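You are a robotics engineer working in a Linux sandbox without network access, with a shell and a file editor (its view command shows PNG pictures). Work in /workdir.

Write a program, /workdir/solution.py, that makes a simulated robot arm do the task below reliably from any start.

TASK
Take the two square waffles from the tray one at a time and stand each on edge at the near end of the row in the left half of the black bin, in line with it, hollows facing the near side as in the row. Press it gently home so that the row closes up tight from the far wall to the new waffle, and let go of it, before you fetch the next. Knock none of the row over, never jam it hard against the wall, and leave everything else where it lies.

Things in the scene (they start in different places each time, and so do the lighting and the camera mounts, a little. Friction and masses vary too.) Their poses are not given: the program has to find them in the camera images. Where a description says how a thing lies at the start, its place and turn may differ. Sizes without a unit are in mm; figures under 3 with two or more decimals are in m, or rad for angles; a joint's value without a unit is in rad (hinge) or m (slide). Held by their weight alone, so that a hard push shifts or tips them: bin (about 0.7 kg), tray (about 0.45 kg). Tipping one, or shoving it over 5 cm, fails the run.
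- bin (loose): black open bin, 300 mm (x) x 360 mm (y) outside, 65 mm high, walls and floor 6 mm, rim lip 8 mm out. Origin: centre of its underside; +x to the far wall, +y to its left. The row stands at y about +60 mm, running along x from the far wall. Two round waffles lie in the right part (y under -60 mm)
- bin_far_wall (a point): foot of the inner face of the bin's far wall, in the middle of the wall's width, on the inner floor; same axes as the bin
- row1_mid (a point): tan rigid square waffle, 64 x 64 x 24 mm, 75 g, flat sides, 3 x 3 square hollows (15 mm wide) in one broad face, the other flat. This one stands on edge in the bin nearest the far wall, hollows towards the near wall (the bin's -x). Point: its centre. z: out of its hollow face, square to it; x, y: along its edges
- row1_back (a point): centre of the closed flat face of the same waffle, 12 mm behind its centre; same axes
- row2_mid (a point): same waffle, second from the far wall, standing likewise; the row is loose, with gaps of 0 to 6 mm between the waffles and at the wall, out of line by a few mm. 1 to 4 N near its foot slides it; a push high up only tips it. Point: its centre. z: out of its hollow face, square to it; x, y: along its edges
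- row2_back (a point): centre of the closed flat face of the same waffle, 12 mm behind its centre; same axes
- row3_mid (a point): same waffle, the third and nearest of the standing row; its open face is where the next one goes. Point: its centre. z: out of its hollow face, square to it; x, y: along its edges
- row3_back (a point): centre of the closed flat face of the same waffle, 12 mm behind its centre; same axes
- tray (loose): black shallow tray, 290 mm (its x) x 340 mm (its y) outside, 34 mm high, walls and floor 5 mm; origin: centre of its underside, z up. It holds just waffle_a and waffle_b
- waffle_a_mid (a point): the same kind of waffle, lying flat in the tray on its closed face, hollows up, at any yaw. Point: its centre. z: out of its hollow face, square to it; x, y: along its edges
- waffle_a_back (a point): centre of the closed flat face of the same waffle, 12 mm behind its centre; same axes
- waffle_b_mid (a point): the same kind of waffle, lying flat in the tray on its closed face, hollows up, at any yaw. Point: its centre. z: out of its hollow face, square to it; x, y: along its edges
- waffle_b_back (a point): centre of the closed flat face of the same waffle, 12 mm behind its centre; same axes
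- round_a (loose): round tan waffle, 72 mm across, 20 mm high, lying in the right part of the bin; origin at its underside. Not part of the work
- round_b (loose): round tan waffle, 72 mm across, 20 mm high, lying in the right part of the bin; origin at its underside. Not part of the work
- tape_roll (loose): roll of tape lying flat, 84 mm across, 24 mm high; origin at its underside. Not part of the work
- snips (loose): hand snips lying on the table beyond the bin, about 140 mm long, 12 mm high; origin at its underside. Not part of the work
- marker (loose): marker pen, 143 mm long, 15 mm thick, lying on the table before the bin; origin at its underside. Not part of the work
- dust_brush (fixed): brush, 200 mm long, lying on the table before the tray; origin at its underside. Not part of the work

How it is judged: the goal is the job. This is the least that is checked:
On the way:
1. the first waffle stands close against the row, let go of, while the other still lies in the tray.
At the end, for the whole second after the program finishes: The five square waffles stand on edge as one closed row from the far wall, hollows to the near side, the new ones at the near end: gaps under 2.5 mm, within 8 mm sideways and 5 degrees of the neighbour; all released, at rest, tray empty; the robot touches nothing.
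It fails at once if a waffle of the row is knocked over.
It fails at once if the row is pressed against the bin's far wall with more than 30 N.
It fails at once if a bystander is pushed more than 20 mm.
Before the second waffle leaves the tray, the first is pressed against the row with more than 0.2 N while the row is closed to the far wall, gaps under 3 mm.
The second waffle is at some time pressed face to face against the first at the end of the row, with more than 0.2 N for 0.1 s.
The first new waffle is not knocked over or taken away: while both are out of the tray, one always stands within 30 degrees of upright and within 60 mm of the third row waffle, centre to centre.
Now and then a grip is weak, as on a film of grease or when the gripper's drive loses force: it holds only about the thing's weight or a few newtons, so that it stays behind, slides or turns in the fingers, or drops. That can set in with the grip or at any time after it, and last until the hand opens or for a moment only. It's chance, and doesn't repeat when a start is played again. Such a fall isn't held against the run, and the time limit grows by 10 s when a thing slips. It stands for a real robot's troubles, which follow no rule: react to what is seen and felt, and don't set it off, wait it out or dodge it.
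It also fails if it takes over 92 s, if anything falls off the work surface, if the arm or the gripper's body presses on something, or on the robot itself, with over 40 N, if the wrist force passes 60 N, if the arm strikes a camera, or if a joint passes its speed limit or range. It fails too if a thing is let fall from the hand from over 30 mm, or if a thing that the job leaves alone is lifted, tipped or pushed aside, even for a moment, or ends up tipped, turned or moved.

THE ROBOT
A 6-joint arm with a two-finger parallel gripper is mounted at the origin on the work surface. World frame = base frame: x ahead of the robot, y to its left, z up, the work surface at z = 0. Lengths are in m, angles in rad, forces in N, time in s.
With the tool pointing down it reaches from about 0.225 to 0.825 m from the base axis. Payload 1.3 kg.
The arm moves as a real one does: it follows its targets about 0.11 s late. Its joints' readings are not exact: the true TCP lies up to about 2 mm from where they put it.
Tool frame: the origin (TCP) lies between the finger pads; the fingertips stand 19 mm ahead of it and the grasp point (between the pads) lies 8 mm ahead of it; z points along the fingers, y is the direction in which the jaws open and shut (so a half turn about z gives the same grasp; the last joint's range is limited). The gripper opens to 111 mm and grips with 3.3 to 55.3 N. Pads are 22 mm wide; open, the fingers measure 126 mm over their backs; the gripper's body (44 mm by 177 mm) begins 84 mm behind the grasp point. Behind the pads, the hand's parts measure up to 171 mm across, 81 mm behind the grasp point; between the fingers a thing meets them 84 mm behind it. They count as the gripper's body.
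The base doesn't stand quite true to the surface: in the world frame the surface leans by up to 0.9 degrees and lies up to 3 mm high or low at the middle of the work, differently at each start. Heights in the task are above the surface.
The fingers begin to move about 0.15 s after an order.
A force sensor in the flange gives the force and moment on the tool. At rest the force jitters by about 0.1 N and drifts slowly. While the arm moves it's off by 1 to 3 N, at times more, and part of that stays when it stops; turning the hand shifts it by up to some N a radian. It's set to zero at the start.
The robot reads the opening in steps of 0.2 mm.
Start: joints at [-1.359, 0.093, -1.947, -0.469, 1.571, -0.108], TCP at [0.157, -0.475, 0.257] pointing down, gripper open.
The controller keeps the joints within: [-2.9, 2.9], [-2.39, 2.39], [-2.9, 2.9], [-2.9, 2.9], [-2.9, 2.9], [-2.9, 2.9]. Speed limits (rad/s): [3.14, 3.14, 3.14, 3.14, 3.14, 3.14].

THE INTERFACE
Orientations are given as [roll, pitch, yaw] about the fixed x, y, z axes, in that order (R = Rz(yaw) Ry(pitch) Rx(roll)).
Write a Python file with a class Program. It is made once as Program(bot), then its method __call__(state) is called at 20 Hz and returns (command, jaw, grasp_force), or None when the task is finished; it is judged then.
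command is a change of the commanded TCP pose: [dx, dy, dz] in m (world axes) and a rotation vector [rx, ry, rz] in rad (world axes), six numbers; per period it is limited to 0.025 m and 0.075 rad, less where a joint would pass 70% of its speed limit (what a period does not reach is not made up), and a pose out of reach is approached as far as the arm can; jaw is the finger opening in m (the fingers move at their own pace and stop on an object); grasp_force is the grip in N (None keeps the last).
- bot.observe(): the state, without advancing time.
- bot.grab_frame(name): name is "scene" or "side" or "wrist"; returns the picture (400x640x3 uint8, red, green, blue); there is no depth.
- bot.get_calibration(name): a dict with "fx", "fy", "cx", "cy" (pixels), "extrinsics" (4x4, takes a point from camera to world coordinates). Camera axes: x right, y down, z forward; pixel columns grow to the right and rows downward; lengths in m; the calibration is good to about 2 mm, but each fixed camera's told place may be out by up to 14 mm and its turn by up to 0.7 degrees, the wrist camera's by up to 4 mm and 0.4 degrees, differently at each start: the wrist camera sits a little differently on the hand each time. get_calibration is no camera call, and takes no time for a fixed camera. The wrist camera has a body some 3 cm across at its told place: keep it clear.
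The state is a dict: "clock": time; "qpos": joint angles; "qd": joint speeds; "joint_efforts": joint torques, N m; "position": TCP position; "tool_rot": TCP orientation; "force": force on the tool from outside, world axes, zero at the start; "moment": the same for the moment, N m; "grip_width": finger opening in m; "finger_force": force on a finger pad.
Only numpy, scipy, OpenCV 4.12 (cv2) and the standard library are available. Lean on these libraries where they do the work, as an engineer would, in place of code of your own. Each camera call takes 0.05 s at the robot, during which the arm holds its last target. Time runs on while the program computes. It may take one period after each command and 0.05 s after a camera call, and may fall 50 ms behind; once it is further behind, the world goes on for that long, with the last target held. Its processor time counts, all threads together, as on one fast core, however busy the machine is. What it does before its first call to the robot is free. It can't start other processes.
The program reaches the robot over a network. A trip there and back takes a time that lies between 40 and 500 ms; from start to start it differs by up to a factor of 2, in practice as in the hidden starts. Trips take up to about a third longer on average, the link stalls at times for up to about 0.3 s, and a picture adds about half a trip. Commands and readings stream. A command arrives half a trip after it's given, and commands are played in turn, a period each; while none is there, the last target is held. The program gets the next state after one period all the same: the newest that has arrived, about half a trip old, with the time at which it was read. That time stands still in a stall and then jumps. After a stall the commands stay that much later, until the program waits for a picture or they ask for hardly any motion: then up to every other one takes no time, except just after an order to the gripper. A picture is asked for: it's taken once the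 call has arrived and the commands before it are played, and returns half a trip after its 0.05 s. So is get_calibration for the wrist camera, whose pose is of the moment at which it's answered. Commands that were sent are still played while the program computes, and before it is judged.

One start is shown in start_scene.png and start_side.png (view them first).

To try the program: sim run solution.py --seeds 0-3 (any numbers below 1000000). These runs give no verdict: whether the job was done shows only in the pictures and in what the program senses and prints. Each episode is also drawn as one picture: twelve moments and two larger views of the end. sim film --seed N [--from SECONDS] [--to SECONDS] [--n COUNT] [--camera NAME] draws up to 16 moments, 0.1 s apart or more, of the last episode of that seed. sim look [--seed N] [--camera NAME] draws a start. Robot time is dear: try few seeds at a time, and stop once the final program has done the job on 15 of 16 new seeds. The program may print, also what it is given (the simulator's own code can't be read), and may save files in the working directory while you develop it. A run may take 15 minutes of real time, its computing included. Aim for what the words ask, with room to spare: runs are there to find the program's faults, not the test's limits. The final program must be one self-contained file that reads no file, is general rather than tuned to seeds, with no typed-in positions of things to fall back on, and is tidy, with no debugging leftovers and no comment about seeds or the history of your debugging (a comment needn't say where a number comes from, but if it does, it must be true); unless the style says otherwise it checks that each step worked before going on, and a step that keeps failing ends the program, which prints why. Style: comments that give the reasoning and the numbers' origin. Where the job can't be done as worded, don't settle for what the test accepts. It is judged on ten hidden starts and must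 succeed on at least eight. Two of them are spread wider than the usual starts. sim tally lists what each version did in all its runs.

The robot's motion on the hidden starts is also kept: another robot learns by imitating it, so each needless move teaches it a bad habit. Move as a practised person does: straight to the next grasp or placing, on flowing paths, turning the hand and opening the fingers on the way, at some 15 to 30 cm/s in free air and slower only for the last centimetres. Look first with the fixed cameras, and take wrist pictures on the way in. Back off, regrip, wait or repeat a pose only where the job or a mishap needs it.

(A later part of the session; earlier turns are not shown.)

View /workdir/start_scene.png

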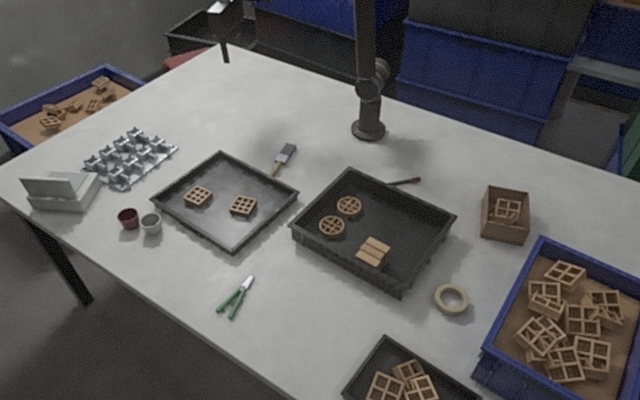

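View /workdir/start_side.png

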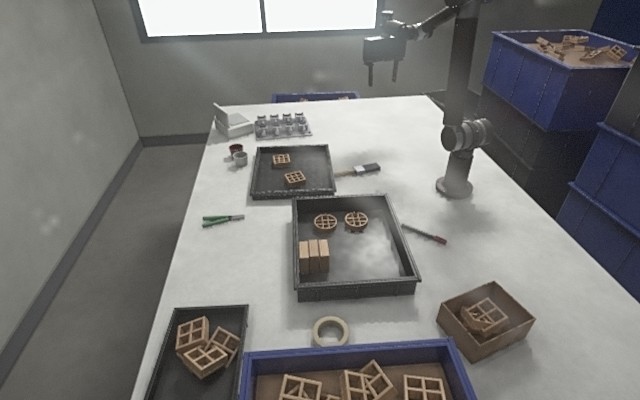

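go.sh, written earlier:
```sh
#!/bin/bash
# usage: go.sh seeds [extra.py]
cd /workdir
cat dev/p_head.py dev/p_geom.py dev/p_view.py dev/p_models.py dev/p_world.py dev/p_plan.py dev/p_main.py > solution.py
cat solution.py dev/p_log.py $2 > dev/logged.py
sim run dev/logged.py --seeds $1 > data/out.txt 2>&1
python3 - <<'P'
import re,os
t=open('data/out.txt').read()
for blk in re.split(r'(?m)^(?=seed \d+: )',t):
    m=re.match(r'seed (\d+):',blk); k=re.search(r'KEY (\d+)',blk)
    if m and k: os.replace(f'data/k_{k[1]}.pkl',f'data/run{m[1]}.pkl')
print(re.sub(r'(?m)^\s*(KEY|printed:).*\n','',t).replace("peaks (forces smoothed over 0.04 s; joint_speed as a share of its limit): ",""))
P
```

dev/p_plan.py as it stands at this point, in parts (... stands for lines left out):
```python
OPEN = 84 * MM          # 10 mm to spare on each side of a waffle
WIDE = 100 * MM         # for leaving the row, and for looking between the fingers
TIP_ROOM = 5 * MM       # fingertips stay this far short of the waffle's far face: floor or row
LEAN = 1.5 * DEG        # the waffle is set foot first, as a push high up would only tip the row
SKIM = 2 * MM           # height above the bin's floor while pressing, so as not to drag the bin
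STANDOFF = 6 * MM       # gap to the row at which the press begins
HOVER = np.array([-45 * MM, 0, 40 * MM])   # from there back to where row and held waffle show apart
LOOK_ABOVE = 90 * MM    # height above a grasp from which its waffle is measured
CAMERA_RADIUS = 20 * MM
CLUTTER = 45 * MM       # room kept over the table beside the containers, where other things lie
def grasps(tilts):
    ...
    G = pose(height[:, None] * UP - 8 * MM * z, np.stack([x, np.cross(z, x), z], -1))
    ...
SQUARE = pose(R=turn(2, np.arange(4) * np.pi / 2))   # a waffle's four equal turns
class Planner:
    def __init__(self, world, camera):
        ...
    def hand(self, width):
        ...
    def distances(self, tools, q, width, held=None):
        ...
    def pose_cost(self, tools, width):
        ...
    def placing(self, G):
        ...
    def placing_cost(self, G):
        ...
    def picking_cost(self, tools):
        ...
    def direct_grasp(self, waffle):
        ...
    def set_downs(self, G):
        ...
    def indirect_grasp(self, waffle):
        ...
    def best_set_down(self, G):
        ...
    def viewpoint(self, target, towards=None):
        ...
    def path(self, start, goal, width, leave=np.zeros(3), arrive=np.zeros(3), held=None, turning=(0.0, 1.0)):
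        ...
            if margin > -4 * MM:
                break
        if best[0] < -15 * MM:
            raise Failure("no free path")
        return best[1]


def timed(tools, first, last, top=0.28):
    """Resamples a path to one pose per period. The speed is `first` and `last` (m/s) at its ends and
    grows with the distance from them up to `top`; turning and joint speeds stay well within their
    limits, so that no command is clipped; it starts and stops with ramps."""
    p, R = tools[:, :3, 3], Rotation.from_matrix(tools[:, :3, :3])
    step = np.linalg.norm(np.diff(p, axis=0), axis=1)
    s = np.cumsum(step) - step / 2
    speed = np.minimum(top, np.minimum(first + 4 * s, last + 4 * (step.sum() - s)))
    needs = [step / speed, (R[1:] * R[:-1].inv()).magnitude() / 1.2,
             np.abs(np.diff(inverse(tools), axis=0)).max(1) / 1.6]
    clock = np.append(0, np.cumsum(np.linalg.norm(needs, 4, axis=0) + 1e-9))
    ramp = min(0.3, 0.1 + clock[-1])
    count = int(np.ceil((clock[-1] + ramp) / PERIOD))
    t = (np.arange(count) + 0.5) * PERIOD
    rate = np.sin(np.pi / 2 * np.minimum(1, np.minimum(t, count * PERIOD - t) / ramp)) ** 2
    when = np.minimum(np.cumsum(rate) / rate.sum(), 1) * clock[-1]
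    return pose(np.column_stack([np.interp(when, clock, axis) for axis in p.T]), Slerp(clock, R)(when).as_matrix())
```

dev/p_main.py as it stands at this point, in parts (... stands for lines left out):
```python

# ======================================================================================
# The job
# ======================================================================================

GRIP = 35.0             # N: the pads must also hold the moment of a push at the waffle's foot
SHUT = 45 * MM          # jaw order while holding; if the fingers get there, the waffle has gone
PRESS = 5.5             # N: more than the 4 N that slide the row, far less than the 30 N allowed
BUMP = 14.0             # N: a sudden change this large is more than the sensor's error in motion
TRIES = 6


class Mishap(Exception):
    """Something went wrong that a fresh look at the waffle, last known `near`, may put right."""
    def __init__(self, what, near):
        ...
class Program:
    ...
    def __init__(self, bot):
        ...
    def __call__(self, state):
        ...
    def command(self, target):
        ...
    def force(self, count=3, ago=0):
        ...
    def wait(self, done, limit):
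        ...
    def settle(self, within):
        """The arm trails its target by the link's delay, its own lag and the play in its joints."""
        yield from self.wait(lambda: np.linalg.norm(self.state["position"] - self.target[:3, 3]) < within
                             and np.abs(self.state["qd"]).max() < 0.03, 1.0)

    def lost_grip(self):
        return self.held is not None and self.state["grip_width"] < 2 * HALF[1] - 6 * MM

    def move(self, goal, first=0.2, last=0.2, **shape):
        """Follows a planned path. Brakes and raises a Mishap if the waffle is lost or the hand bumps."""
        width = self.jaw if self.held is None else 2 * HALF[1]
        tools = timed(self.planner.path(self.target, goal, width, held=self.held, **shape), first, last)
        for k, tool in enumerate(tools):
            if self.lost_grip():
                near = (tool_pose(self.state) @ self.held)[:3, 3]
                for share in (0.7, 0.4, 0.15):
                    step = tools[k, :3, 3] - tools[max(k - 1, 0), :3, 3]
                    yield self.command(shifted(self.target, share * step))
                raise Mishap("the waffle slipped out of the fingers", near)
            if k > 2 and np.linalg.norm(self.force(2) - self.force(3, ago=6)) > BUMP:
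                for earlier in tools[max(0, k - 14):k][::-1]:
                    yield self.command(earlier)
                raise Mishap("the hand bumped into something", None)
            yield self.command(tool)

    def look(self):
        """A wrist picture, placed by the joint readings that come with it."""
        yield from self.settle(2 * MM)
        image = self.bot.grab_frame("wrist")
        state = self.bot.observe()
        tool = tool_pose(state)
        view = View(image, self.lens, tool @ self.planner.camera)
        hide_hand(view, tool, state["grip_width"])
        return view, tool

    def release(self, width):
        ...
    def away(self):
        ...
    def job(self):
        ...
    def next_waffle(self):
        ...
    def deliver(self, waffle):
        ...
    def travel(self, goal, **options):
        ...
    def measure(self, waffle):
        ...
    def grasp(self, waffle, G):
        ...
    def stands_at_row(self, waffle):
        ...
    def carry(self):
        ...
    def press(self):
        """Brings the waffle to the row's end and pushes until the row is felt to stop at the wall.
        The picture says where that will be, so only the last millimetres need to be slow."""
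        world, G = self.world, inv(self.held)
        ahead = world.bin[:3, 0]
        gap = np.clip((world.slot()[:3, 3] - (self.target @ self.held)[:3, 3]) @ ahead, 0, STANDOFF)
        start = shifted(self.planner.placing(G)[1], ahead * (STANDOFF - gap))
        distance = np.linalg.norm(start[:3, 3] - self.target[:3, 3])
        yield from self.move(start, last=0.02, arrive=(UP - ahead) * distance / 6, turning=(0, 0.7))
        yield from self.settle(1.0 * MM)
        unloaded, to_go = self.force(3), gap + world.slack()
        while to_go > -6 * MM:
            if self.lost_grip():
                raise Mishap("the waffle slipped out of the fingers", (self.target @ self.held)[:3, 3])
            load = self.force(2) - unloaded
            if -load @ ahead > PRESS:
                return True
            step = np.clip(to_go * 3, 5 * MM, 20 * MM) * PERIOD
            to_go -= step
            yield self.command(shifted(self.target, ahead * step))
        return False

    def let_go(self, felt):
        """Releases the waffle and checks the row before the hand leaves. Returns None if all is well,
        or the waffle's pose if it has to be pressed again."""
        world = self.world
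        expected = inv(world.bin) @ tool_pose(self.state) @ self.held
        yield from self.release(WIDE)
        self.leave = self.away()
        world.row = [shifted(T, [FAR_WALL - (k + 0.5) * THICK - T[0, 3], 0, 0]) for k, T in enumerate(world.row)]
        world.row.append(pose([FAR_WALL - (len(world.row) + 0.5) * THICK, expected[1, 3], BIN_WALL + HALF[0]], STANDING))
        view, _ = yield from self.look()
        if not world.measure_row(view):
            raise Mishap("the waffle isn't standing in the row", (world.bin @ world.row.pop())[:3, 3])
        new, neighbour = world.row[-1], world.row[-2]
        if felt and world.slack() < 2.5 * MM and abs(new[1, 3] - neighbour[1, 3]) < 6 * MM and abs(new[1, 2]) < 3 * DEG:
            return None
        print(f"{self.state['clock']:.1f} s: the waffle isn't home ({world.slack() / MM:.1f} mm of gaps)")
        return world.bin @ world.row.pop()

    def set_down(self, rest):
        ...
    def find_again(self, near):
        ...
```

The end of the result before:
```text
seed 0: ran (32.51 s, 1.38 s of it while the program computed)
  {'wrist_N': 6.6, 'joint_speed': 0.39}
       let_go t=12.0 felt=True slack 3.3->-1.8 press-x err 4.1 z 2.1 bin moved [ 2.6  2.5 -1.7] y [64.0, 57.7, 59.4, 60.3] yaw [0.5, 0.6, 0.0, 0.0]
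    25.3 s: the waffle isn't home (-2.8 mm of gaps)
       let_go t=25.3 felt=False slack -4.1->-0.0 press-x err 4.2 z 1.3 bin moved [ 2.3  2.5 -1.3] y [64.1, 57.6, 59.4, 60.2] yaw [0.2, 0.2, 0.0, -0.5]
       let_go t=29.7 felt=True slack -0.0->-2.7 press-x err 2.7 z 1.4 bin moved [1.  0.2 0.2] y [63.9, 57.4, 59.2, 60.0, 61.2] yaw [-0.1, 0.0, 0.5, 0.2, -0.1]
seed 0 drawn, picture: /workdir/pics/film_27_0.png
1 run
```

```bash
cd /workdir; cat > dev/show.py <<'E'
import sys; exec(open('/workdir/dev/lib.py').read())
seed=sys.argv[1]; D=pickle.load(open(f'/workdir/data/run{seed}.pkl','rb'))
if 'pics' in sys.argv:
    o=[]
    for i,p in enumerate(D['pics'][2:]):
        im=p['im'].copy(); cv2.putText(im,f"{i+2} {p['st']['clock']:.1f} {p['phase']}",(5,15),0,.5,(255,255,0)); o.append(im)
    o+=[o[0]*0]*(-len(o)%3); cv2.imwrite('/workdir/pics/m.png',np.vstack([np.hstack(o[i:i+3]) for i in range(0,len(o),3)])[...,::-1])
last=None
for st,c,T,stack in D['log']:
    if stack!=last and 'time' in sys.argv: print(round(st['clock'],2),'/'.join(stack))
    last=stack
    if any(a in stack for a in sys.argv[2:]): print('   ',round(st['clock'],2),stack[-1],'cmd',T[:3,3]*1e3,'err',(st['position']-T[:3,3])*1e3,'F',st['force'],'w',round(st['grip_width']*1e3,1),round(st['finger_force'],1))
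E
python3 dev/show.py 0 pics time press let_go | head -330
```

View /workdir/pics/m.png

```text
0.0 deliver/measure/travel/move
2.92 deliver/measure/look/settle/wait
3.17 deliver/grasp/move
4.35 deliver/grasp/settle/wait
4.45 deliver/grasp/wait
4.85 deliver/carry/move
7.8 deliver/carry/look/settle/wait
8.1 deliver/press/move
    8.1 move cmd [449.59 245.32  87.26] err [-0.42  0.83  0.73] F [-4.98 -2.64 -4.43] w 63.8 35.0
    8.39 move cmd [450.72 245.1   86.38] err [-1.23  0.57  1.03] F [-5.46 -3.19 -4.39] w 63.8 35.0
    8.44 move cmd [453.72 244.54  84.04] err [-4.21  1.09  3.34] F [-5.61 -2.98 -4.46] w 63.8 35.0
    8.49 move cmd [458.79 243.59  80.09] err [-9.19  2.05  7.25] F [-5.37 -3.13 -4.43] w 63.8 35.0
    8.54 move cmd [464.76 242.46  75.44] err [-14.74   3.39  11.57] F [-5.49 -3.08 -4.3 ] w 63.8 35.0
    8.59 move cmd [470.52 241.38  70.95] err [-19.26   5.17  14.85] F [-6.12 -2.84 -4.6 ] w 63.8 35.0
    8.64 move cmd [475.36 240.48  67.18] err [-21.04   6.06  15.99] F [-6.25 -3.67 -4.37] w 63.8 35.0
    8.69 move cmd [479.28 239.78  64.01] err [-20.15   5.75  15.4 ] F [-5.8  -3.27 -4.55] w 63.8 35.0
    8.74 move cmd [482.45 239.27  61.29] err [-17.78   5.09  13.88] F [-4.66 -2.93 -4.39] w 63.8 35.0
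    8.79 move cmd [485.  238.9  59. ] err [-14.91   4.12  11.99] F [-4.46 -2.97 -4.84] w 63.8 35.0
    8.84 move cmd [487.07 238.61  57.08] err [-12.19   3.05  10.01] F [-5.45 -2.88 -5.11] w 63.8 35.0
    8.89 move cmd [488.77 238.39  55.46] err [-9.82  1.94  8.11] F [-5.39 -3.52 -5.08] w 63.8 35.0
    8.94 move cmd [490.16 238.22  54.12] err [-7.68  0.85  6.8 ] F [-5.87 -3.53 -5.01] w 63.8 35.0
    8.99 move cmd [491.25 238.1   53.04] err [-5.8  -0.13  5.72] F [-5.34 -3.55 -4.05] w 63.8 35.0
    9.04 move cmd [492.04 238.01  52.26] err [-4.18 -1.01  4.58] F [-5.49 -3.33 -4.5 ] w 63.8 35.0
    9.09 move cmd [492.56 237.95  51.74] err [-2.69 -1.74  3.58] F [-5.7  -3.39 -4.44] w 63.8 35.0
    9.14 move cmd [492.86 237.91  51.44] err [-1.47 -2.2   2.61] F [-4.96 -2.94 -4.44] w 63.8 35.0
    9.2 move cmd [492.98 237.9   51.32] err [-0.3  -2.44  1.58] F [-5.08 -3.39 -4.77] w 63.8 35.0
    9.24 move cmd [493.   237.9   51.31] err [ 0.26 -2.41  1.03] F [-5.3  -3.06 -4.71] w 63.8 35.0
9.29 deliver/press/settle/wait
    9.29 wait cmd [493.   237.9   51.31] err [ 0.62 -2.1   0.53] F [-4.97 -3.17 -4.73] w 63.8 35.0
    9.34 wait cmd [493.   237.9   51.31] err [ 0.75 -1.73  0.24] F [-4.99 -2.89 -4.61] w 63.8 35.0
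    9.4 wait cmd [493.   237.9   51.31] err [ 0.8  -1.46  0.14] F [-5.16 -3.07 -4.57] w 63.8 35.0
    9.44 wait cmd [493.   237.9   51.31] err [ 0.77 -1.28  0.13] F [-5.42 -2.96 -4.3 ] w 63.8 35.0
    9.45 wait cmd [493.   237.9   51.31] err [ 0.76 -1.27  0.13] F [-5.25 -3.03 -4.66] w 63.8 35.0
    9.55 wait cmd [493.   237.9   51.31] err [ 0.62 -0.92  0.09] F [-5.15 -3.14 -4.73] w 63.8 35.0
9.59 deliver/press
    9.59 press cmd [493.99 237.79  51.31] err [-0.43 -0.67  0.11] F [-5.08 -3.21 -4.61] w 63.8 35.0
    9.64 press cmd [494.98 237.68  51.31] err [-1.5  -0.4   0.12] F [-4.93 -3.47 -4.66] w 63.8 35.0
    9.69 press cmd [495.98 237.57  51.31] err [-2.59 -0.09  0.09] F [-5.16 -3.27 -4.72] w 63.8 35.0
    9.74 press cmd [496.92 237.47  51.31] err [-3.37  0.35  0.22] F [-5.57 -3.4  -4.8 ] w 63.8 35.0
    9.79 press cmd [497.72 237.38  51.31] err [-3.68  1.04  0.55] F [-5.53 -3.19 -4.76] w 63.8 35.0
    9.84 press cmd [498.4  237.31  51.31] err [-3.72  1.85  0.98] F [-5.15 -3.25 -4.32] w 63.8 35.0
    9.9 press cmd [498.98 237.24  51.31] err [-3.62  2.7   0.95] F [-5.57 -3.02 -4.59] w 63.8 35.0
    9.94 press cmd [499.48 237.19  51.31] err [-3.77  3.3   0.66] F [-5.33 -3.11 -4.88] w 63.8 35.0
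    10.0 press cmd [499.89 237.14  51.31] err [-3.65  4.05  0.66] F [-5.34 -3.29 -4.71] w 63.8 35.0
    10.04 press cmd [500.25 237.1   51.31] err [-3.73  4.56  0.49] F [-5.8  -2.8  -4.77] w 63.8 35.0
    10.09 press cmd [500.55 237.07  51.31] err [-3.25  4.09  0.4 ] F [-5.27 -2.79 -4.56] w 63.8 35.0
    10.14 press cmd [500.81 237.04  51.31] err [-2.51  2.98  0.39] F [-5.08 -2.65 -4.95] w 63.8 35.0
    10.19 press cmd [501.06 237.02  51.31] err [-2.1   2.44  0.26] F [-5.45 -2.54 -4.48] w 63.8 35.0
    10.24 press cmd [501.31 236.99  51.31] err [-1.97  2.3   0.21] F [-6.07 -2.7  -4.27] w 63.8 35.0
    10.3 press cmd [501.55 236.96  51.31] err [-1.69  1.89  0.08] F [-5.6  -2.94 -4.46] w 63.8 35.0
    10.35 press cmd [501.8  236.93  51.31] err [-1.44  1.35  0.03] F [-5.7  -3.12 -4.9 ] w 63.8 35.0
    10.39 press cmd [502.05 236.91  51.31] err [-1.31  1.07  0.04] F [-5.72 -2.59 -5.05] w 63.8 35.0
    10.44 press cmd [502.3  236.88  51.31] err [-1.18  0.8   0.05] F [-5.83 -2.32 -4.65] w 63.8 35.0
    10.49 press cmd [502.55 236.85  51.31] err [-1.06  0.53  0.06] F [-5.72 -2.8  -4.94] w 63.8 35.0
    10.54 press cmd [502.8  236.83  51.31] err [-1.    0.39  0.06] F [-5.95 -2.6  -4.58] w 63.8 35.0
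    10.59 press cmd [503.04 236.8   51.31] err [-1.05  0.38  0.07] F [-6.26 -2.45 -4.27] w 63.8 35.0
    10.64 press cmd [503.29 236.77  51.31] err [-1.04  0.33  0.06] F [-6.37 -2.93 -4.45] w 63.8 35.0
    10.69 press cmd [503.54 236.74  51.31] err [-0.99  0.28  0.07] F [-6.14 -2.61 -4.15] w 63.8 35.0
    10.74 press cmd [503.79 236.72  51.31] err [-0.96  0.24  0.06] F [-6.22 -2.82 -4.28] w 63.8 35.0
    10.79 press cmd [504.04 236.69  51.31] err [-0.94  0.22  0.08] F [-6.63 -2.87 -4.38] w 63.8 35.0
    10.84 press cmd [504.29 236.66  51.31] err [-0.92  0.17  0.05] F [-6.29 -2.71 -4.47] w 63.8 35.0
    10.89 press cmd [504.54 236.63  51.31] err [-0.89  0.15  0.08] F [-6.28 -2.77 -4.19] w 63.8 35.0
    10.94 press cmd [504.78 236.61  51.31] err [-0.99  0.15  0.07] F [-6.98 -2.82 -4.17] w 63.8 35.0
    10.99 press cmd [505.03 236.58  51.31] err [-1.05  0.19  0.08] F [-7.14 -2.6  -4.31] w 63.8 35.0
    11.04 press cmd [505.28 236.55  51.31] err [-1.03  0.16  0.06] F [-6.95 -2.82 -4.17] w 63.8 35.0
    11.09 press cmd [505.53 236.53  51.31] err [-1.01  0.15  0.05] F [-6.97 -2.85 -4.31] w 63.8 35.0
    11.14 press cmd [505.78 236.5   51.31] err [-0.98  0.18  0.08] F [-7.37 -3.03 -4.27] w 63.8 35.0
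    11.19 press cmd [506.03 236.47  51.31] err [-0.96  0.18  0.08] F [-7.19 -2.77 -4.56] w 63.8 35.0
    11.25 press cmd [506.28 236.44  51.31] err [-0.89  0.19  0.07] F [-7.04 -2.94 -4.62] w 63.8 35.0
    11.29 press cmd [506.52 236.42  51.31] err [-0.91  0.18  0.07] F [-7.27 -3.04 -4.79] w 63.8 35.0
    11.34 press cmd [506.77 236.39  51.31] err [-0.9   0.17  0.07] F [-7.13 -2.76 -4.92] w 63.8 35.0
    11.39 press cmd [507.02 236.36  51.31] err [-0.9   0.21  0.1 ] F [-7.1  -2.97 -4.63] w 63.8 35.0
    11.44 press cmd [507.27 236.33  51.31] err [-1.08  0.2   0.06] F [-8.31 -3.15 -4.28] w 63.8 35.0
    11.49 press cmd [507.52 236.31  51.31] err [-1.27  0.24  0.09] F [-9.26 -3.15 -3.62] w 63.8 35.0
    11.55 press cmd [507.77 236.28  51.31] err [-1.46  0.25  0.08] F [-10.18  -3.17  -2.82] w 63.8 35.0
11.6 deliver/let_go/let_go/release/wait
    11.6 wait cmd [507.77 236.28  51.31] err [-1.44  0.28  0.07] F [-11.6   -3.55  -2.21] w 63.8 35.0
    11.64 wait cmd [507.77 236.28  51.31] err [-1.35  0.26  0.07] F [-11.64  -3.73  -1.83] w 63.8 35.0
    11.7 wait cmd [507.77 236.28  51.31] err [-0.99  0.26  0.1 ] F [-10.85  -3.57  -2.52] w 63.8 35.0
    11.75 wait cmd [507.77 236.28  51.31] err [-0.82  0.24  0.09] F [-10.65  -3.69  -2.4 ] w 63.8 35.0
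    11.79 wait cmd [507.77 236.28  51.31] err [-0.79  0.26  0.09] F [-10.66  -3.46  -2.72] w 63.8 35.0
    11.84 wait cmd [507.77 236.28  51.31] err [0.32 0.15 0.46] F [-5.08 -3.21 -3.97] w 66.5 0.0
    11.89 wait cmd [507.77 236.28  51.31] err [ 1.24 -0.66  0.76] F [-4.75 -3.89 -4.02] w 72.5 0.0
    11.94 wait cmd [507.77 236.28  51.31] err [ 1.53 -1.01  0.54] F [-4.73 -3.   -4.18] w 79.8 0.0
11.99 deliver/measure/travel/move
16.18 deliver/measure/look/settle/wait
16.52 deliver/grasp/move
17.69 deliver/grasp/settle/wait
17.79 deliver/grasp/wait
18.19 deliver/carry/move
21.64 deliver/carry/look/settle/wait
21.95 deliver/press/move
    21.95 move cmd [431.92 244.84  89.39] err [-0.58  1.52  0.63] F [-4.99 -2.87 -4.55] w 63.8 35.0
    22.37 move cmd [433.04 244.68  88.46] err [-1.4   0.86  1.06] F [-4.94 -2.45 -4.54] w 63.8 35.0
    22.42 move cmd [436.02 244.25  85.97] err [-4.39  1.25  3.53] F [-5.01 -2.78 -4.63] w 63.8 35.0
    22.47 move cmd [441.24 243.51  81.62] err [-9.52  2.02  7.88] F [-5.25 -2.79 -4.79] w 63.8 35.0
    22.52 move cmd [447.41 242.63  76.47] err [-15.29   3.17  12.73] F [-5.45 -2.23 -4.25] w 63.8 35.0
    22.57 move cmd [453.34 241.79  71.51] err [-19.58   3.96  16.47] F [-5.79 -3.01 -3.78] w 63.8 35.0
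    22.62 move cmd [458.3  241.08  67.36] err [-21.09   4.31  17.78] F [-6.56 -3.16 -3.82] w 63.8 35.0
    22.67 move cmd [462.33 240.53  63.9 ] err [-20.2    4.14  16.91] F [-5.29 -2.98 -4.38] w 63.8 35.0
    22.72 move cmd [465.58 240.1   60.99] err [-17.81   3.42  14.98] F [-4.95 -3.21 -4.67] w 63.8 35.0
    22.77 move cmd [468.2  239.78  58.56] err [-15.01   2.7   12.71] F [-5.17 -3.22 -4.21] w 63.8 35.0
    22.82 move cmd [470.33 239.52  56.54] err [-12.28   1.98  10.61] F [-4.44 -2.3  -5.27] w 63.8 35.0
    22.87 move cmd [472.08 239.32  54.85] err [-9.8   1.15  8.9 ] F [-4.05 -2.06 -5.12] w 63.8 35.0
    22.92 move cmd [473.5  239.16  53.46] err [-7.65  0.27  7.39] F [-5.05 -2.92 -4.32] w 63.8 35.0
    22.97 move cmd [474.62 239.04  52.35] err [-5.78 -0.58  6.12] F [-5.61 -3.37 -5.1 ] w 63.8 35.0
    23.02 move cmd [475.42 238.95  51.56] err [-4.12 -1.36  4.93] F [-5.45 -2.74 -4.65] w 63.8 35.0
    23.07 move cmd [475.95 238.89  51.03] err [-2.64 -1.96  3.83] F [-5.4  -3.22 -4.25] w 63.8 35.0
    23.12 move cmd [476.26 238.86  50.72] err [-1.37 -2.4   2.8 ] F [-5.03 -2.9  -4.81] w 63.8 35.0
    23.18 move cmd [476.38 238.84  50.59] err [-0.21 -2.61  1.77] F [-5.25 -3.01 -5.23] w 63.8 35.0
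    23.22 move cmd [476.4  238.84  50.58] err [ 0.15 -2.09  1.15] F [-5.17 -2.76 -4.73] w 63.8 35.0
23.27 deliver/press/settle/wait
    23.27 wait cmd [476.4  238.84  50.58] err [ 0.33 -1.43  0.61] F [-5.16 -2.99 -4.88] w 63.8 35.0
23.32 deliver/press
    23.32 press cmd [476.69 238.81  50.58] err [ 0.07 -0.79  0.3 ] F [-5.05 -2.87 -4.86] w 63.8 35.0
    23.37 press cmd [476.93 238.78  50.58] err [-0.21 -0.44  0.2 ] F [-4.82 -2.84 -4.56] w 63.8 35.0
    23.42 press cmd [477.18 238.76  50.58] err [-0.55 -0.08  0.13] F [-5.07 -2.94 -4.78] w 63.8 35.0
    23.47 press cmd [477.43 238.73  50.58] err [-0.85  0.34  0.19] F [-5.06 -3.31 -4.83] w 63.8 35.0
    23.52 press cmd [477.68 238.7   50.58] err [-1.08  0.8   0.29] F [-5.1  -2.69 -4.79] w 63.8 35.0
    23.57 press cmd [477.93 238.68  50.58] err [-1.3   1.24  0.36] F [-4.57 -3.22 -4.9 ] w 63.8 35.0
    23.62 press cmd [478.18 238.65  50.58] err [-1.51  1.78  0.47] F [-4.71 -3.45 -5.01] w 63.8 35.0
    23.67 press cmd [478.43 238.62  50.58] err [-1.71  2.14  0.56] F [-5.43 -3.39 -5.05] w 63.8 35.0
    23.73 press cmd [478.67 238.59  50.58] err [-1.92  2.67  0.68] F [-5.11 -3.49 -4.7 ] w 63.8 35.0
    23.77 press cmd [478.92 238.57  50.58] err [-2.12  3.02  0.73] F [-5.06 -3.21 -4.75] w 63.8 35.0
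    23.82 press cmd [479.17 238.54  50.58] err [-2.27  3.32  0.57] F [-5.02 -2.92 -4.97] w 63.8 35.0
    23.87 press cmd [479.42 238.51  50.58] err [-1.95  2.44  0.36] F [-5.12 -3.28 -5.02] w 63.8 35.0
    23.92 press cmd [479.67 238.49  50.58] err [-1.63  1.86  0.39] F [-4.84 -3.41 -5.01] w 63.8 35.0
    23.97 press cmd [479.92 238.46  50.58] err [-1.5   1.52  0.17] F [-5.02 -2.96 -5.21] w 63.8 35.0
    24.02 press cmd [480.17 238.43  50.58] err [-1.25  1.07  0.11] F [-5.05 -2.71 -5.18] w 63.8 35.0
    24.07 press cmd [480.41 238.41  50.58] err [-1.17  0.83  0.03] F [-5.12 -2.85 -5.33] w 63.8 35.0
    24.12 press cmd [480.66 238.38  50.58] err [-1.07  0.55 -0.03] F [-4.82 -2.8  -4.99] w 63.8 35.0
    24.17 press cmd [480.91 238.35  50.58] err [-0.98  0.39 -0.07] F [-4.92 -2.97 -4.95] w 63.8 35.0
    24.23 press cmd [481.16 238.33  50.58] err [-0.88  0.22 -0.13] F [-4.52 -3.05 -4.64] w 63.8 35.0
    24.27 press cmd [481.41 238.3   50.58] err [-0.88  0.14 -0.18] F [-4.74 -3.03 -4.79] w 63.8 35.0
    24.32 press cmd [481.66 238.27  50.58] err [-0.89  0.09 -0.25] F [-4.94 -3.09 -4.87] w 63.8 35.0
    24.37 press cmd [481.91 238.25  50.58] err [-0.87  0.05 -0.26] F [-4.89 -3.02 -4.76] w 63.8 35.0
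    24.42 press cmd [482.15 238.22  50.58] err [-0.86  0.04 -0.3 ] F [-4.91 -3.21 -4.65] w 63.8 35.0
    24.47 press cmd [482.4  238.19  50.58] err [-0.91  0.04 -0.36] F [-5.32 -3.28 -4.59] w 63.8 35.0
    24.52 press cmd [482.65 238.17  50.58] err [-0.97  0.1  -0.4 ] F [-5.45 -3.21 -4.52] w 63.8 35.0
    24.57 press cmd [482.9  238.14  50.58] err [-0.99  0.15 -0.42] F [-5.24 -2.84 -4.59] w 63.8 35.0
    24.62 press cmd [483.15 238.11  50.58] err [-1.02  0.19 -0.43] F [-5.46 -2.63 -4.5 ] w 63.8 35.0
    24.67 press cmd [483.4  238.09  50.58] err [-1.16  0.19 -0.43] F [-6.62 -2.93 -4.08] w 63.8 35.0
    24.72 press cmd [483.65 238.06  50.58] err [-1.35  0.26 -0.54] F [-7.28 -3.15 -4.01] w 63.8 35.0
    24.77 press cmd [483.89 238.03  50.58] err [-1.51  0.34 -0.63] F [-7.92 -3.23 -3.74] w 63.8 35.0
    24.82 press cmd [484.14 238.    50.58] err [-1.7   0.36 -0.61] F [-9.02 -3.2  -3.12] w 63.8 35.0
    24.87 press cmd [484.39 237.98  50.58] err [-1.9   0.36 -0.61] F [-10.07  -3.44  -2.44] w 63.8 35.0
24.92 deliver/let_go/let_go/release/wait
    24.92 wait cmd [484.39 237.98  50.58] err [-1.87  0.41 -0.69] F [-10.73  -3.44  -2.19] w 63.8 35.0
    24.97 wait cmd [484.39 237.98  50.58] err [-1.82  0.53 -0.88] F [-11.54  -3.28  -1.82] w 63.8 35.0
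    25.02 wait cmd [484.39 237.98  50.58] err [-1.68  0.5  -0.89] F [-11.28  -3.4   -1.87] w 63.8 35.0
    25.07 wait cmd [484.39 237.98  50.58] err [-1.41  0.48 -0.87] F [-10.67  -3.24  -2.15] w 63.8 35.0
    25.12 wait cmd [484.39 237.98  50.58] err [-1.38  0.51 -0.87] F [-11.06  -3.63  -2.14] w 63.8 35.0
    25.17 wait cmd [484.39 237.98  50.58] err [-0.07  0.43 -0.66] F [-4.52 -2.51 -4.81] w 67.3 0.0
    25.23 wait cmd [484.39 237.98  50.58] err [ 0.83 -0.53 -0.23] F [-4.94 -3.19 -4.33] w 74.7 0.0
25.27 deliver/grasp/move
25.84 deliver/grasp/settle/wait
26.05 deliver/grasp/wait
26.44 deliver/press/move
    26.44 move cmd [483.87 238.12  47.92] err [0.27 0.11 0.01] F [-4.86 -3.32 -4.14] w 63.8 34.9
    26.49 move cmd [483.6  238.24  48.11] err [ 0.54 -0.02 -0.2 ] F [-4.84 -3.17 -4.07] w 63.8 34.9
    26.54 move cmd [482.99 238.5   48.55] err [ 1.15 -0.29 -0.63] F [-4.79 -3.15 -4.08] w 63.8 34.9
    26.59 move cmd [482.12 238.86  49.17] err [ 2.   -0.64 -1.24] F [-5.08 -3.45 -4.1 ] w 63.8 34.9
    26.64 move cmd [481.38 239.17  49.69] err [ 2.75 -0.99 -1.76] F [-4.99 -2.87 -4.31] w 63.8 34.9
    26.69 move cmd [481.16 239.37  49.74] err [ 2.99 -1.75 -1.18] F [-5.69 -2.6  -5.87] w 63.8 34.9
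    26.74 move cmd [481.31 239.37  49.59] err [ 2.65 -1.44  0.98] F [-6.85 -3.28 -5.41] w 63.8 34.9
    26.8 move cmd [481.32 239.36  49.58] err [ 2.01 -0.78  2.95] F [-5.79 -2.8  -4.69] w 63.8 34.9
26.84 deliver/press/settle/wait
    26.84 wait cmd [481.32 239.36  49.58] err [ 1.84 -0.75  3.4 ] F [-5.69 -3.07 -4.69] w 63.8 34.9
    26.89 wait cmd [481.32 239.36  49.58] err [ 1.6  -0.84  3.19] F [-4.95 -2.92 -5.06] w 63.8 34.9
    26.92 wait cmd [481.32 239.36  49.58] err [ 1.46 -0.79  3.  ] F [-4.93 -3.   -5.02] w 63.8 34.9
    26.92 wait cmd [481.32 239.36  49.58] err [ 1.46 -0.79  3.  ] F [-4.93 -3.   -5.02] w 63.8 34.9
    26.92 wait cmd [481.32 239.36  49.58] err [ 1.46 -0.79  3.  ] F [-4.93 -3.   -5.02] w 63.8 34.9
    26.92 wait cmd [481.32 239.36  49.58] err [ 1.46 -0.79  3.  ] F [-4.93 -3.   -5.02] w 63.8 34.9
    27.14 wait cmd [481.32 239.36  49.58] err [ 0.52 -0.37  0.91] F [-4.65 -3.23 -5.1 ] w 63.8 34.9
27.19 deliver/press
    27.19 press cmd [481.57 239.34  49.58] err [ 0.12 -0.25  0.62] F [-4.92 -3.   -4.63] w 63.8 34.9
    27.24 press cmd [481.82 239.31  49.58] err [-0.23 -0.13  0.44] F [-4.68 -2.7  -4.82] w 63.8 34.9
    27.29 press cmd [482.07 239.28  49.58] err [-0.57 -0.03  0.25] F [-4.51 -2.91 -5.03] w 63.8 34.9
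    27.34 press cmd [482.32 239.25  49.58] err [-0.87  0.01  0.15] F [-4.53 -2.82 -4.85] w 63.8 34.9
    27.39 press cmd [482.56 239.22  49.58] err [-1.12 -0.01  0.08] F [-4.63 -2.9  -5.14] w 63.8 34.9
    27.44 press cmd [482.81 239.19  49.58] err [-1.39  0.03  0.03] F [-4.73 -2.84 -4.84] w 63.8 34.9
    27.49 press cmd [483.06 239.17  49.58] err [-1.64  0.05  0.02] F [-4.45 -2.76 -4.73] w 63.8 34.9
    27.54 press cmd [483.31 239.14  49.58] err [-1.89  0.07 -0.01] F [-4.47 -3.01 -4.87] w 63.8 34.9
    27.59 press cmd [483.56 239.11  49.58] err [-2.15  0.14 -0.01] F [-4.6  -2.76 -4.73] w 63.8 34.9
    27.64 press cmd [483.81 239.08  49.58] err [-2.26  0.19  0.06] F [-4.95 -3.02 -4.88] w 63.8 34.9
    27.7 press cmd [484.05 239.05  49.58] err [-2.04  0.58  0.35] F [-4.74 -3.14 -4.93] w 63.8 34.9
    27.74 press cmd [484.3  239.02  49.58] err [-2.05  0.9   0.32] F [-4.9  -3.15 -4.92] w 63.8 34.9
    27.79 press cmd [484.55 239.    49.58] err [-2.03  1.12  0.13] F [-4.89 -3.06 -5.02] w 63.8 34.9
    27.84 press cmd [484.8  238.97  49.58] err [-2.    1.38  0.18] F [-5.12 -3.1  -4.74] w 63.8 34.9
    27.89 press cmd [485.05 238.94  49.58] err [-2.01  1.62  0.05] F [-5.06 -2.95 -4.88] w 63.8 34.9
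    27.94 press cmd [485.3  238.91  49.58] err [-1.83  1.41  0.05] F [-5.42 -3.64 -4.63] w 63.8 34.9
    27.99 press cmd [485.54 238.88  49.58] err [-1.99  1.45 -0.  ] F [-6.86 -3.21 -3.99] w 63.8 34.9
    28.04 press cmd [485.79 238.85  49.58] err [-2.14  1.51 -0.21] F [-7.46 -3.23 -3.45] w 63.8 34.9
    28.1 press cmd [486.04 238.83  49.58] err [-2.27  1.52 -0.23] F [-8.7  -3.22 -2.84] w 63.8 34.9
    28.14 press cmd [486.29 238.8   49.58] err [-2.42  1.55 -0.3 ] F [-9.31 -2.93 -2.99] w 63.8 34.9
    28.2 press cmd [486.54 238.77  49.58] err [-2.54  1.61 -0.56] F [-10.8   -3.11  -2.73] w 63.8 34.9
28.25 deliver/let_go/let_go/release/wait
    28.25 wait cmd [486.54 238.77  49.58] err [-2.36  1.56 -0.57] F [-10.67  -3.08  -2.72] w 63.8 34.9
    28.29 wait cmd [486.54 238.77  49.58] err [-2.02  1.51 -0.55] F [-10.35  -2.67  -2.44] w 63.8 34.9
    28.34 wait cmd [486.54 238.77  49.58] err [-1.76  1.48 -0.58] F [-10.34  -2.63  -2.38] w 63.8 34.9
    28.39 wait cmd [486.54 238.77  49.58] err [-1.57  1.46 -0.58] F [-10.34  -2.73  -2.5 ] w 63.8 34.9
    28.42 wait cmd [486.54 238.77  49.58] err [-1.51  1.43 -0.58] F [-10.54  -2.58  -2.2 ] w 63.8 34.9
    28.42 wait cmd [486.54 238.77  49.58] err [-1.51  1.43 -0.58] F [-10.54  -2.58  -2.2 ] w 63.8 34.9
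    28.42 wait cmd [486.54 238.77  49.58] err [-1.51  1.43 -0.58] F [-10.54  -2.58  -2.2 ] w 63.8 34.9
    28.42 wait cmd [486.54 238.77  49.58] err [-1.51  1.43 -0.58] F [-10.54  -2.58  -2.2 ] w 63.8 34.9
    28.42 wait cmd [486.54 238.77  49.58] err [-1.51  1.43 -0.58] F [-10.54  -2.58  -2.2 ] w 63.8 34.9
28.69 deliver/let_go/let_go/look/settle/wait
    28.69 wait cmd [486.54 238.77  49.58] err [ 1.78 -2.21  0.2 ] F [-5.   -2.5  -4.42] w 93.9 0.0
    28.74 wait cmd [486.54 238.77  49.58] err [ 1.81 -2.18  0.27] F [-5.19 -2.32 -4.2 ] w 98.0 0.0
    28.8 wait cmd [486.54 238.77  49.58] err [ 1.79 -2.15  0.21] F [-4.8  -2.47 -4.34] w 99.4 0.0
    28.84 wait cmd [486.54 238.77  49.58] err [ 1.79 -2.16  0.25] F [-5.1  -2.47 -4.53] w 99.8 0.0
    28.89 wait cmd [486.54 238.77  49.58] err [ 1.81 -2.15  0.32] F [-4.9  -2.78 -4.09] w 100.0 0.0
    28.94 wait cmd [486.54 238.77  49.58] err [ 1.78 -2.12  0.24] F [-4.74 -2.58 -4.11] w 100.0 0.0
    28.99 wait cmd [486.54 238.77  49.58] err [ 1.79 -2.12  0.32] F [-4.73 -2.89 -3.92] w 100.0 0.0
    29.05 wait cmd [486.54 238.77  49.58] err [ 1.75 -2.1   0.24] F [-5.18 -2.65 -4.17] w 100.0 0.0
    29.09 wait cmd [486.54 238.77  49.58] err [ 1.79 -2.1   0.33] F [-4.89 -2.85 -4.11] w 100.0 0.0
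    29.14 wait cmd [486.54 238.77  49.58] err [ 1.75 -2.09  0.24] F [-4.76 -2.99 -4.15] w 100.0 0.0
    29.19 wait cmd [486.54 238.77  49.58] err [ 1.78 -2.11  0.32] F [-5.06 -3.12 -3.98] w 100.0 0.0
    29.24 wait cmd [486.54 238.77  49.58] err [ 1.75 -2.09  0.25] F [-4.98 -3.   -4.29] w 100.0 0.0
    29.3 wait cmd [486.54 238.77  49.58] err [ 1.77 -2.08  0.31] F [-4.84 -2.86 -4.28] w 100.0 0.0
    29.34 wait cmd [486.54 238.77  49.58] err [ 1.76 -2.07  0.27] F [-4.93 -2.78 -4.09] w 100.0 0.0
    29.4 wait cmd [486.54 238.77  49.58] err [ 1.77 -2.1   0.29] F [-4.96 -3.03 -4.14] w 100.0 0.0
    29.44 wait cmd [486.54 238.77  49.58] err [ 1.75 -2.06  0.27] F [-5.   -2.85 -4.41] w 100.0 0.0
    29.49 wait cmd [486.54 238.77  49.58] err [ 1.75 -2.07  0.27] F [-4.95 -2.72 -4.23] w 100.0 0.0
    29.54 wait cmd [486.54 238.77  49.58] err [ 1.75 -2.08  0.3 ] F [-5.05 -2.75 -4.27] w 100.0 0.0
    29.59 wait cmd [486.54 238.77  49.58] err [ 1.75 -2.07  0.27] F [-5.16 -2.84 -4.27] w 100.0 0.0
    29.64 wait cmd [486.54 238.77  49.58] err [ 1.76 -2.07  0.29] F [-4.82 -2.83 -4.4 ] w 100.0 0.0
29.7 move
30.93
```

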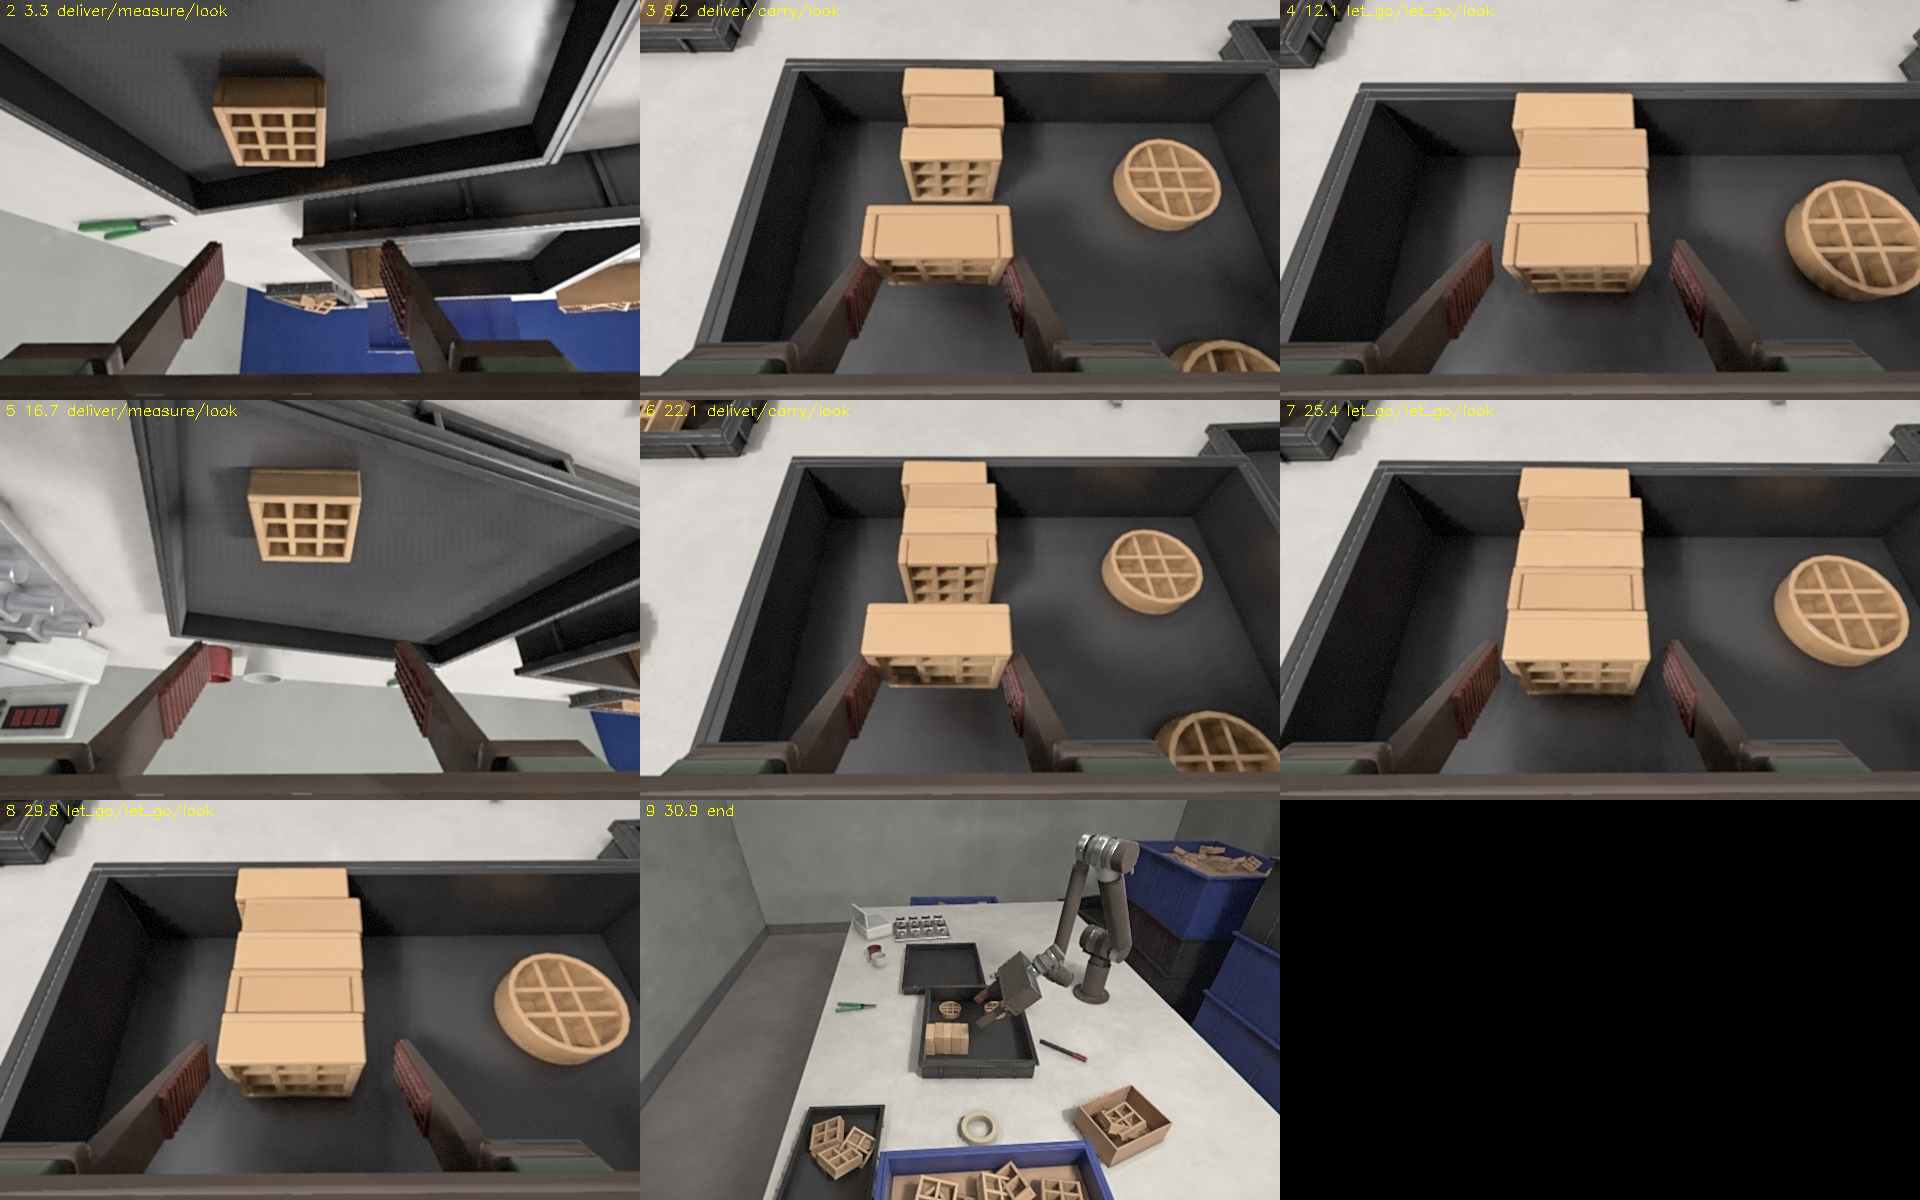

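```bash
cd /workdir; python3 - <<'E'
s=open('dev/p_plan.py').read()
s=s.replace("def timed(tools, first, last, top=0.28):","def timed(tools, first, last, stop=True, top=0.28):")
s=s.replace('''    count = int(np.ceil((clock[-1] + ramp) / PERIOD))
    t = (np.arange(count) + 0.5) * PERIOD
    rate = np.sin(np.pi / 2 * np.minimum(1, np.minimum(t, count * PERIOD - t) / ramp)) ** 2
''','''    count = int(np.ceil((clock[-1] + (ramp if stop else ramp / 2)) / PERIOD))
    t = (np.arange(count) + 0.5) * PERIOD
    rate = np.sin(np.pi / 2 * np.minimum(1, (np.minimum(t, t[::-1]) if stop else t) / ramp)) ** 2
''').replace("it starts and stops with ramps.","it starts with a ramp, and if told to `stop`, ends with one.")
open('dev/p_plan.py','w').write(s)
s=open('dev/p_main.py').read()
s=s.replace("def move(self, goal, first=0.2, last=0.2, **shape):","def move(self, goal, first=0.2, last=0.2, stop=True, **shape):").replace("**shape), first, last)","**shape), first, last, stop)")
s=s.replace("yield from self.settle(2 * MM)\n        image","yield from self.settle(4 * MM)\n        image")
a=s.index("        yield from self.move(start, last=0.02"); b=s.index("    def let_go")
s=s[:a]+'''        # The sensor's offset changes with the hand's turn, which from here on is slight. Descent and
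        # push are one motion: a halt between them would set the joints hunting within their play.
        unloaded = self.force(3)
        if distance > 10 * MM:
            yield from self.move(start, last=0.018, stop=False, arrive=-ahead * distance / 4, turning=(0, 0.6))
        else:
            yield from self.move(start, 0.02, 0.01, stop=False)
        to_go, push = gap + world.slack(), 0.0
        while to_go > -OVERTRAVEL:
            if self.lost_grip():
                raise Mishap("the waffle slipped out of the fingers", (self.target @ self.held)[:3, 3])
            load = self.force(2) - unloaded
            push = -load @ ahead
            if push > (PRESS if to_go < 2 * MM else 1.7 * PRESS):
                break
            step = np.clip(to_go * 3, 6 * MM, 18 * MM) * PERIOD
            to_go -= step
            # More upward force than friction on the row's face explains means it scrapes the floor.
            rise = 0.2 * MM if load[2] > 2 + max(push, 0) else 0
            yield self.command(shifted(self.target, ahead * step + UP * rise))
        return push > PRESS / 2

'''+s[b:]
s=s.replace("PRESS = 5.5             # N: more than the 4 N that slide the row, far less than the 30 N allowed","PRESS = 4.2             # N: just over what slides the row; the bin itself slides from some 6 N on\nOVERTRAVEL = 7 * MM     # past the expected stop, to cover the picture's error and the arm's give")
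open('dev/p_main.py','w').write(s)
E
dev/go.sh 1-4
```

```text
seed 1: ran (26.72 s, 1.19 s of it while the program computed)
  {'wrist_N': 5.51, 'joint_speed': 0.39}
       let_go t=12.3 felt=True slack 6.2->-2.0 press-x err 6.1 z 1.4 bin moved [ 6.3  1.7 -0.8] y [58.6, 62.8, 60.6, 59.3] yaw [0.4, -0.5, -0.3, 1.4]
       let_go t=24.0 felt=True slack -3.4->-2.6 press-x err 2.5 z 1.9 bin moved [ 1.6  0.6 -0.3] y [58.9, 63.0, 61.0, 59.5, 59.6] yaw [0.5, 0.2, 0.0, 0.2, 1.0]
seed 2: ran (26.49 s, 0.97 s of it while the program computed)
  {'wrist_N': 6.77, 'joint_speed': 0.44}
       let_go t=11.3 felt=True slack 3.0->-1.9 press-x err 5.6 z 1.9 bin moved [ 3.5  3.1 -1.6] y [62.6, 62.1, 62.3, 61.1] yaw [0.0, -0.3, -0.3, -0.8]
       let_go t=23.7 felt=True slack -5.1->-2.3 press-x err 5.3 z 1.2 bin moved [ 3.   2.8 -2.1] y [62.8, 62.3, 62.6, 61.3, 60.6] yaw [0.2, -0.2, 0.1, 0.1, -0.3]
seed 3: ran (27.17 s, 1.26 s of it while the program computed)
  {'wrist_N': 5.44, 'joint_speed': 0.29}
       let_go t=12.2 felt=True slack 5.9->-2.2 press-x err 3.3 z 2.0 bin moved [ 2.2 -2.9 -0.7] y [67.2, 68.6, 69.6, 69.1] yaw [-0.2, -0.6, -0.7, -0.0]
       let_go t=24.2 felt=True slack -5.4->-1.8 press-x err 4.9 z 1.4 bin moved [ 3.3  0.6 -0.8] y [68.5, 69.6, 70.8, 70.0, 72.7] yaw [-0.3, -0.2, 0.0, 0.5, -0.2]
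seed 4: ran (28.34 s, 1.18 s of it while the program computed)
  {'wrist_N': 5.73, 'joint_speed': 0.43}
       let_go t=13.4 felt=True slack 4.3->-2.3 press-x err 2.5 z 1.9 bin moved [ 1.7  0.9 -0.5] y [61.0, 63.3, 64.2, 63.4] yaw [0.0, 0.6, -0.7, 1.1]
       let_go t=25.6 felt=True slack -5.3->-2.2 press-x err 4.1 z 1.5 bin moved [ 2.8  0.7 -0.5] y [61.0, 63.1, 64.0, 63.2, 65.1] yaw [0.2, 0.4, -0.8, 0.3, 1.1]
seed 1 drawn, picture: /workdir/pics/film_31_1.png
seed 2 drawn, picture: /workdir/pics/film_31_2.png
seed 3 drawn, picture: /workdir/pics/film_31_3.png
seed 4 drawn, picture: /workdir/pics/film_31_4.png
4 run
```

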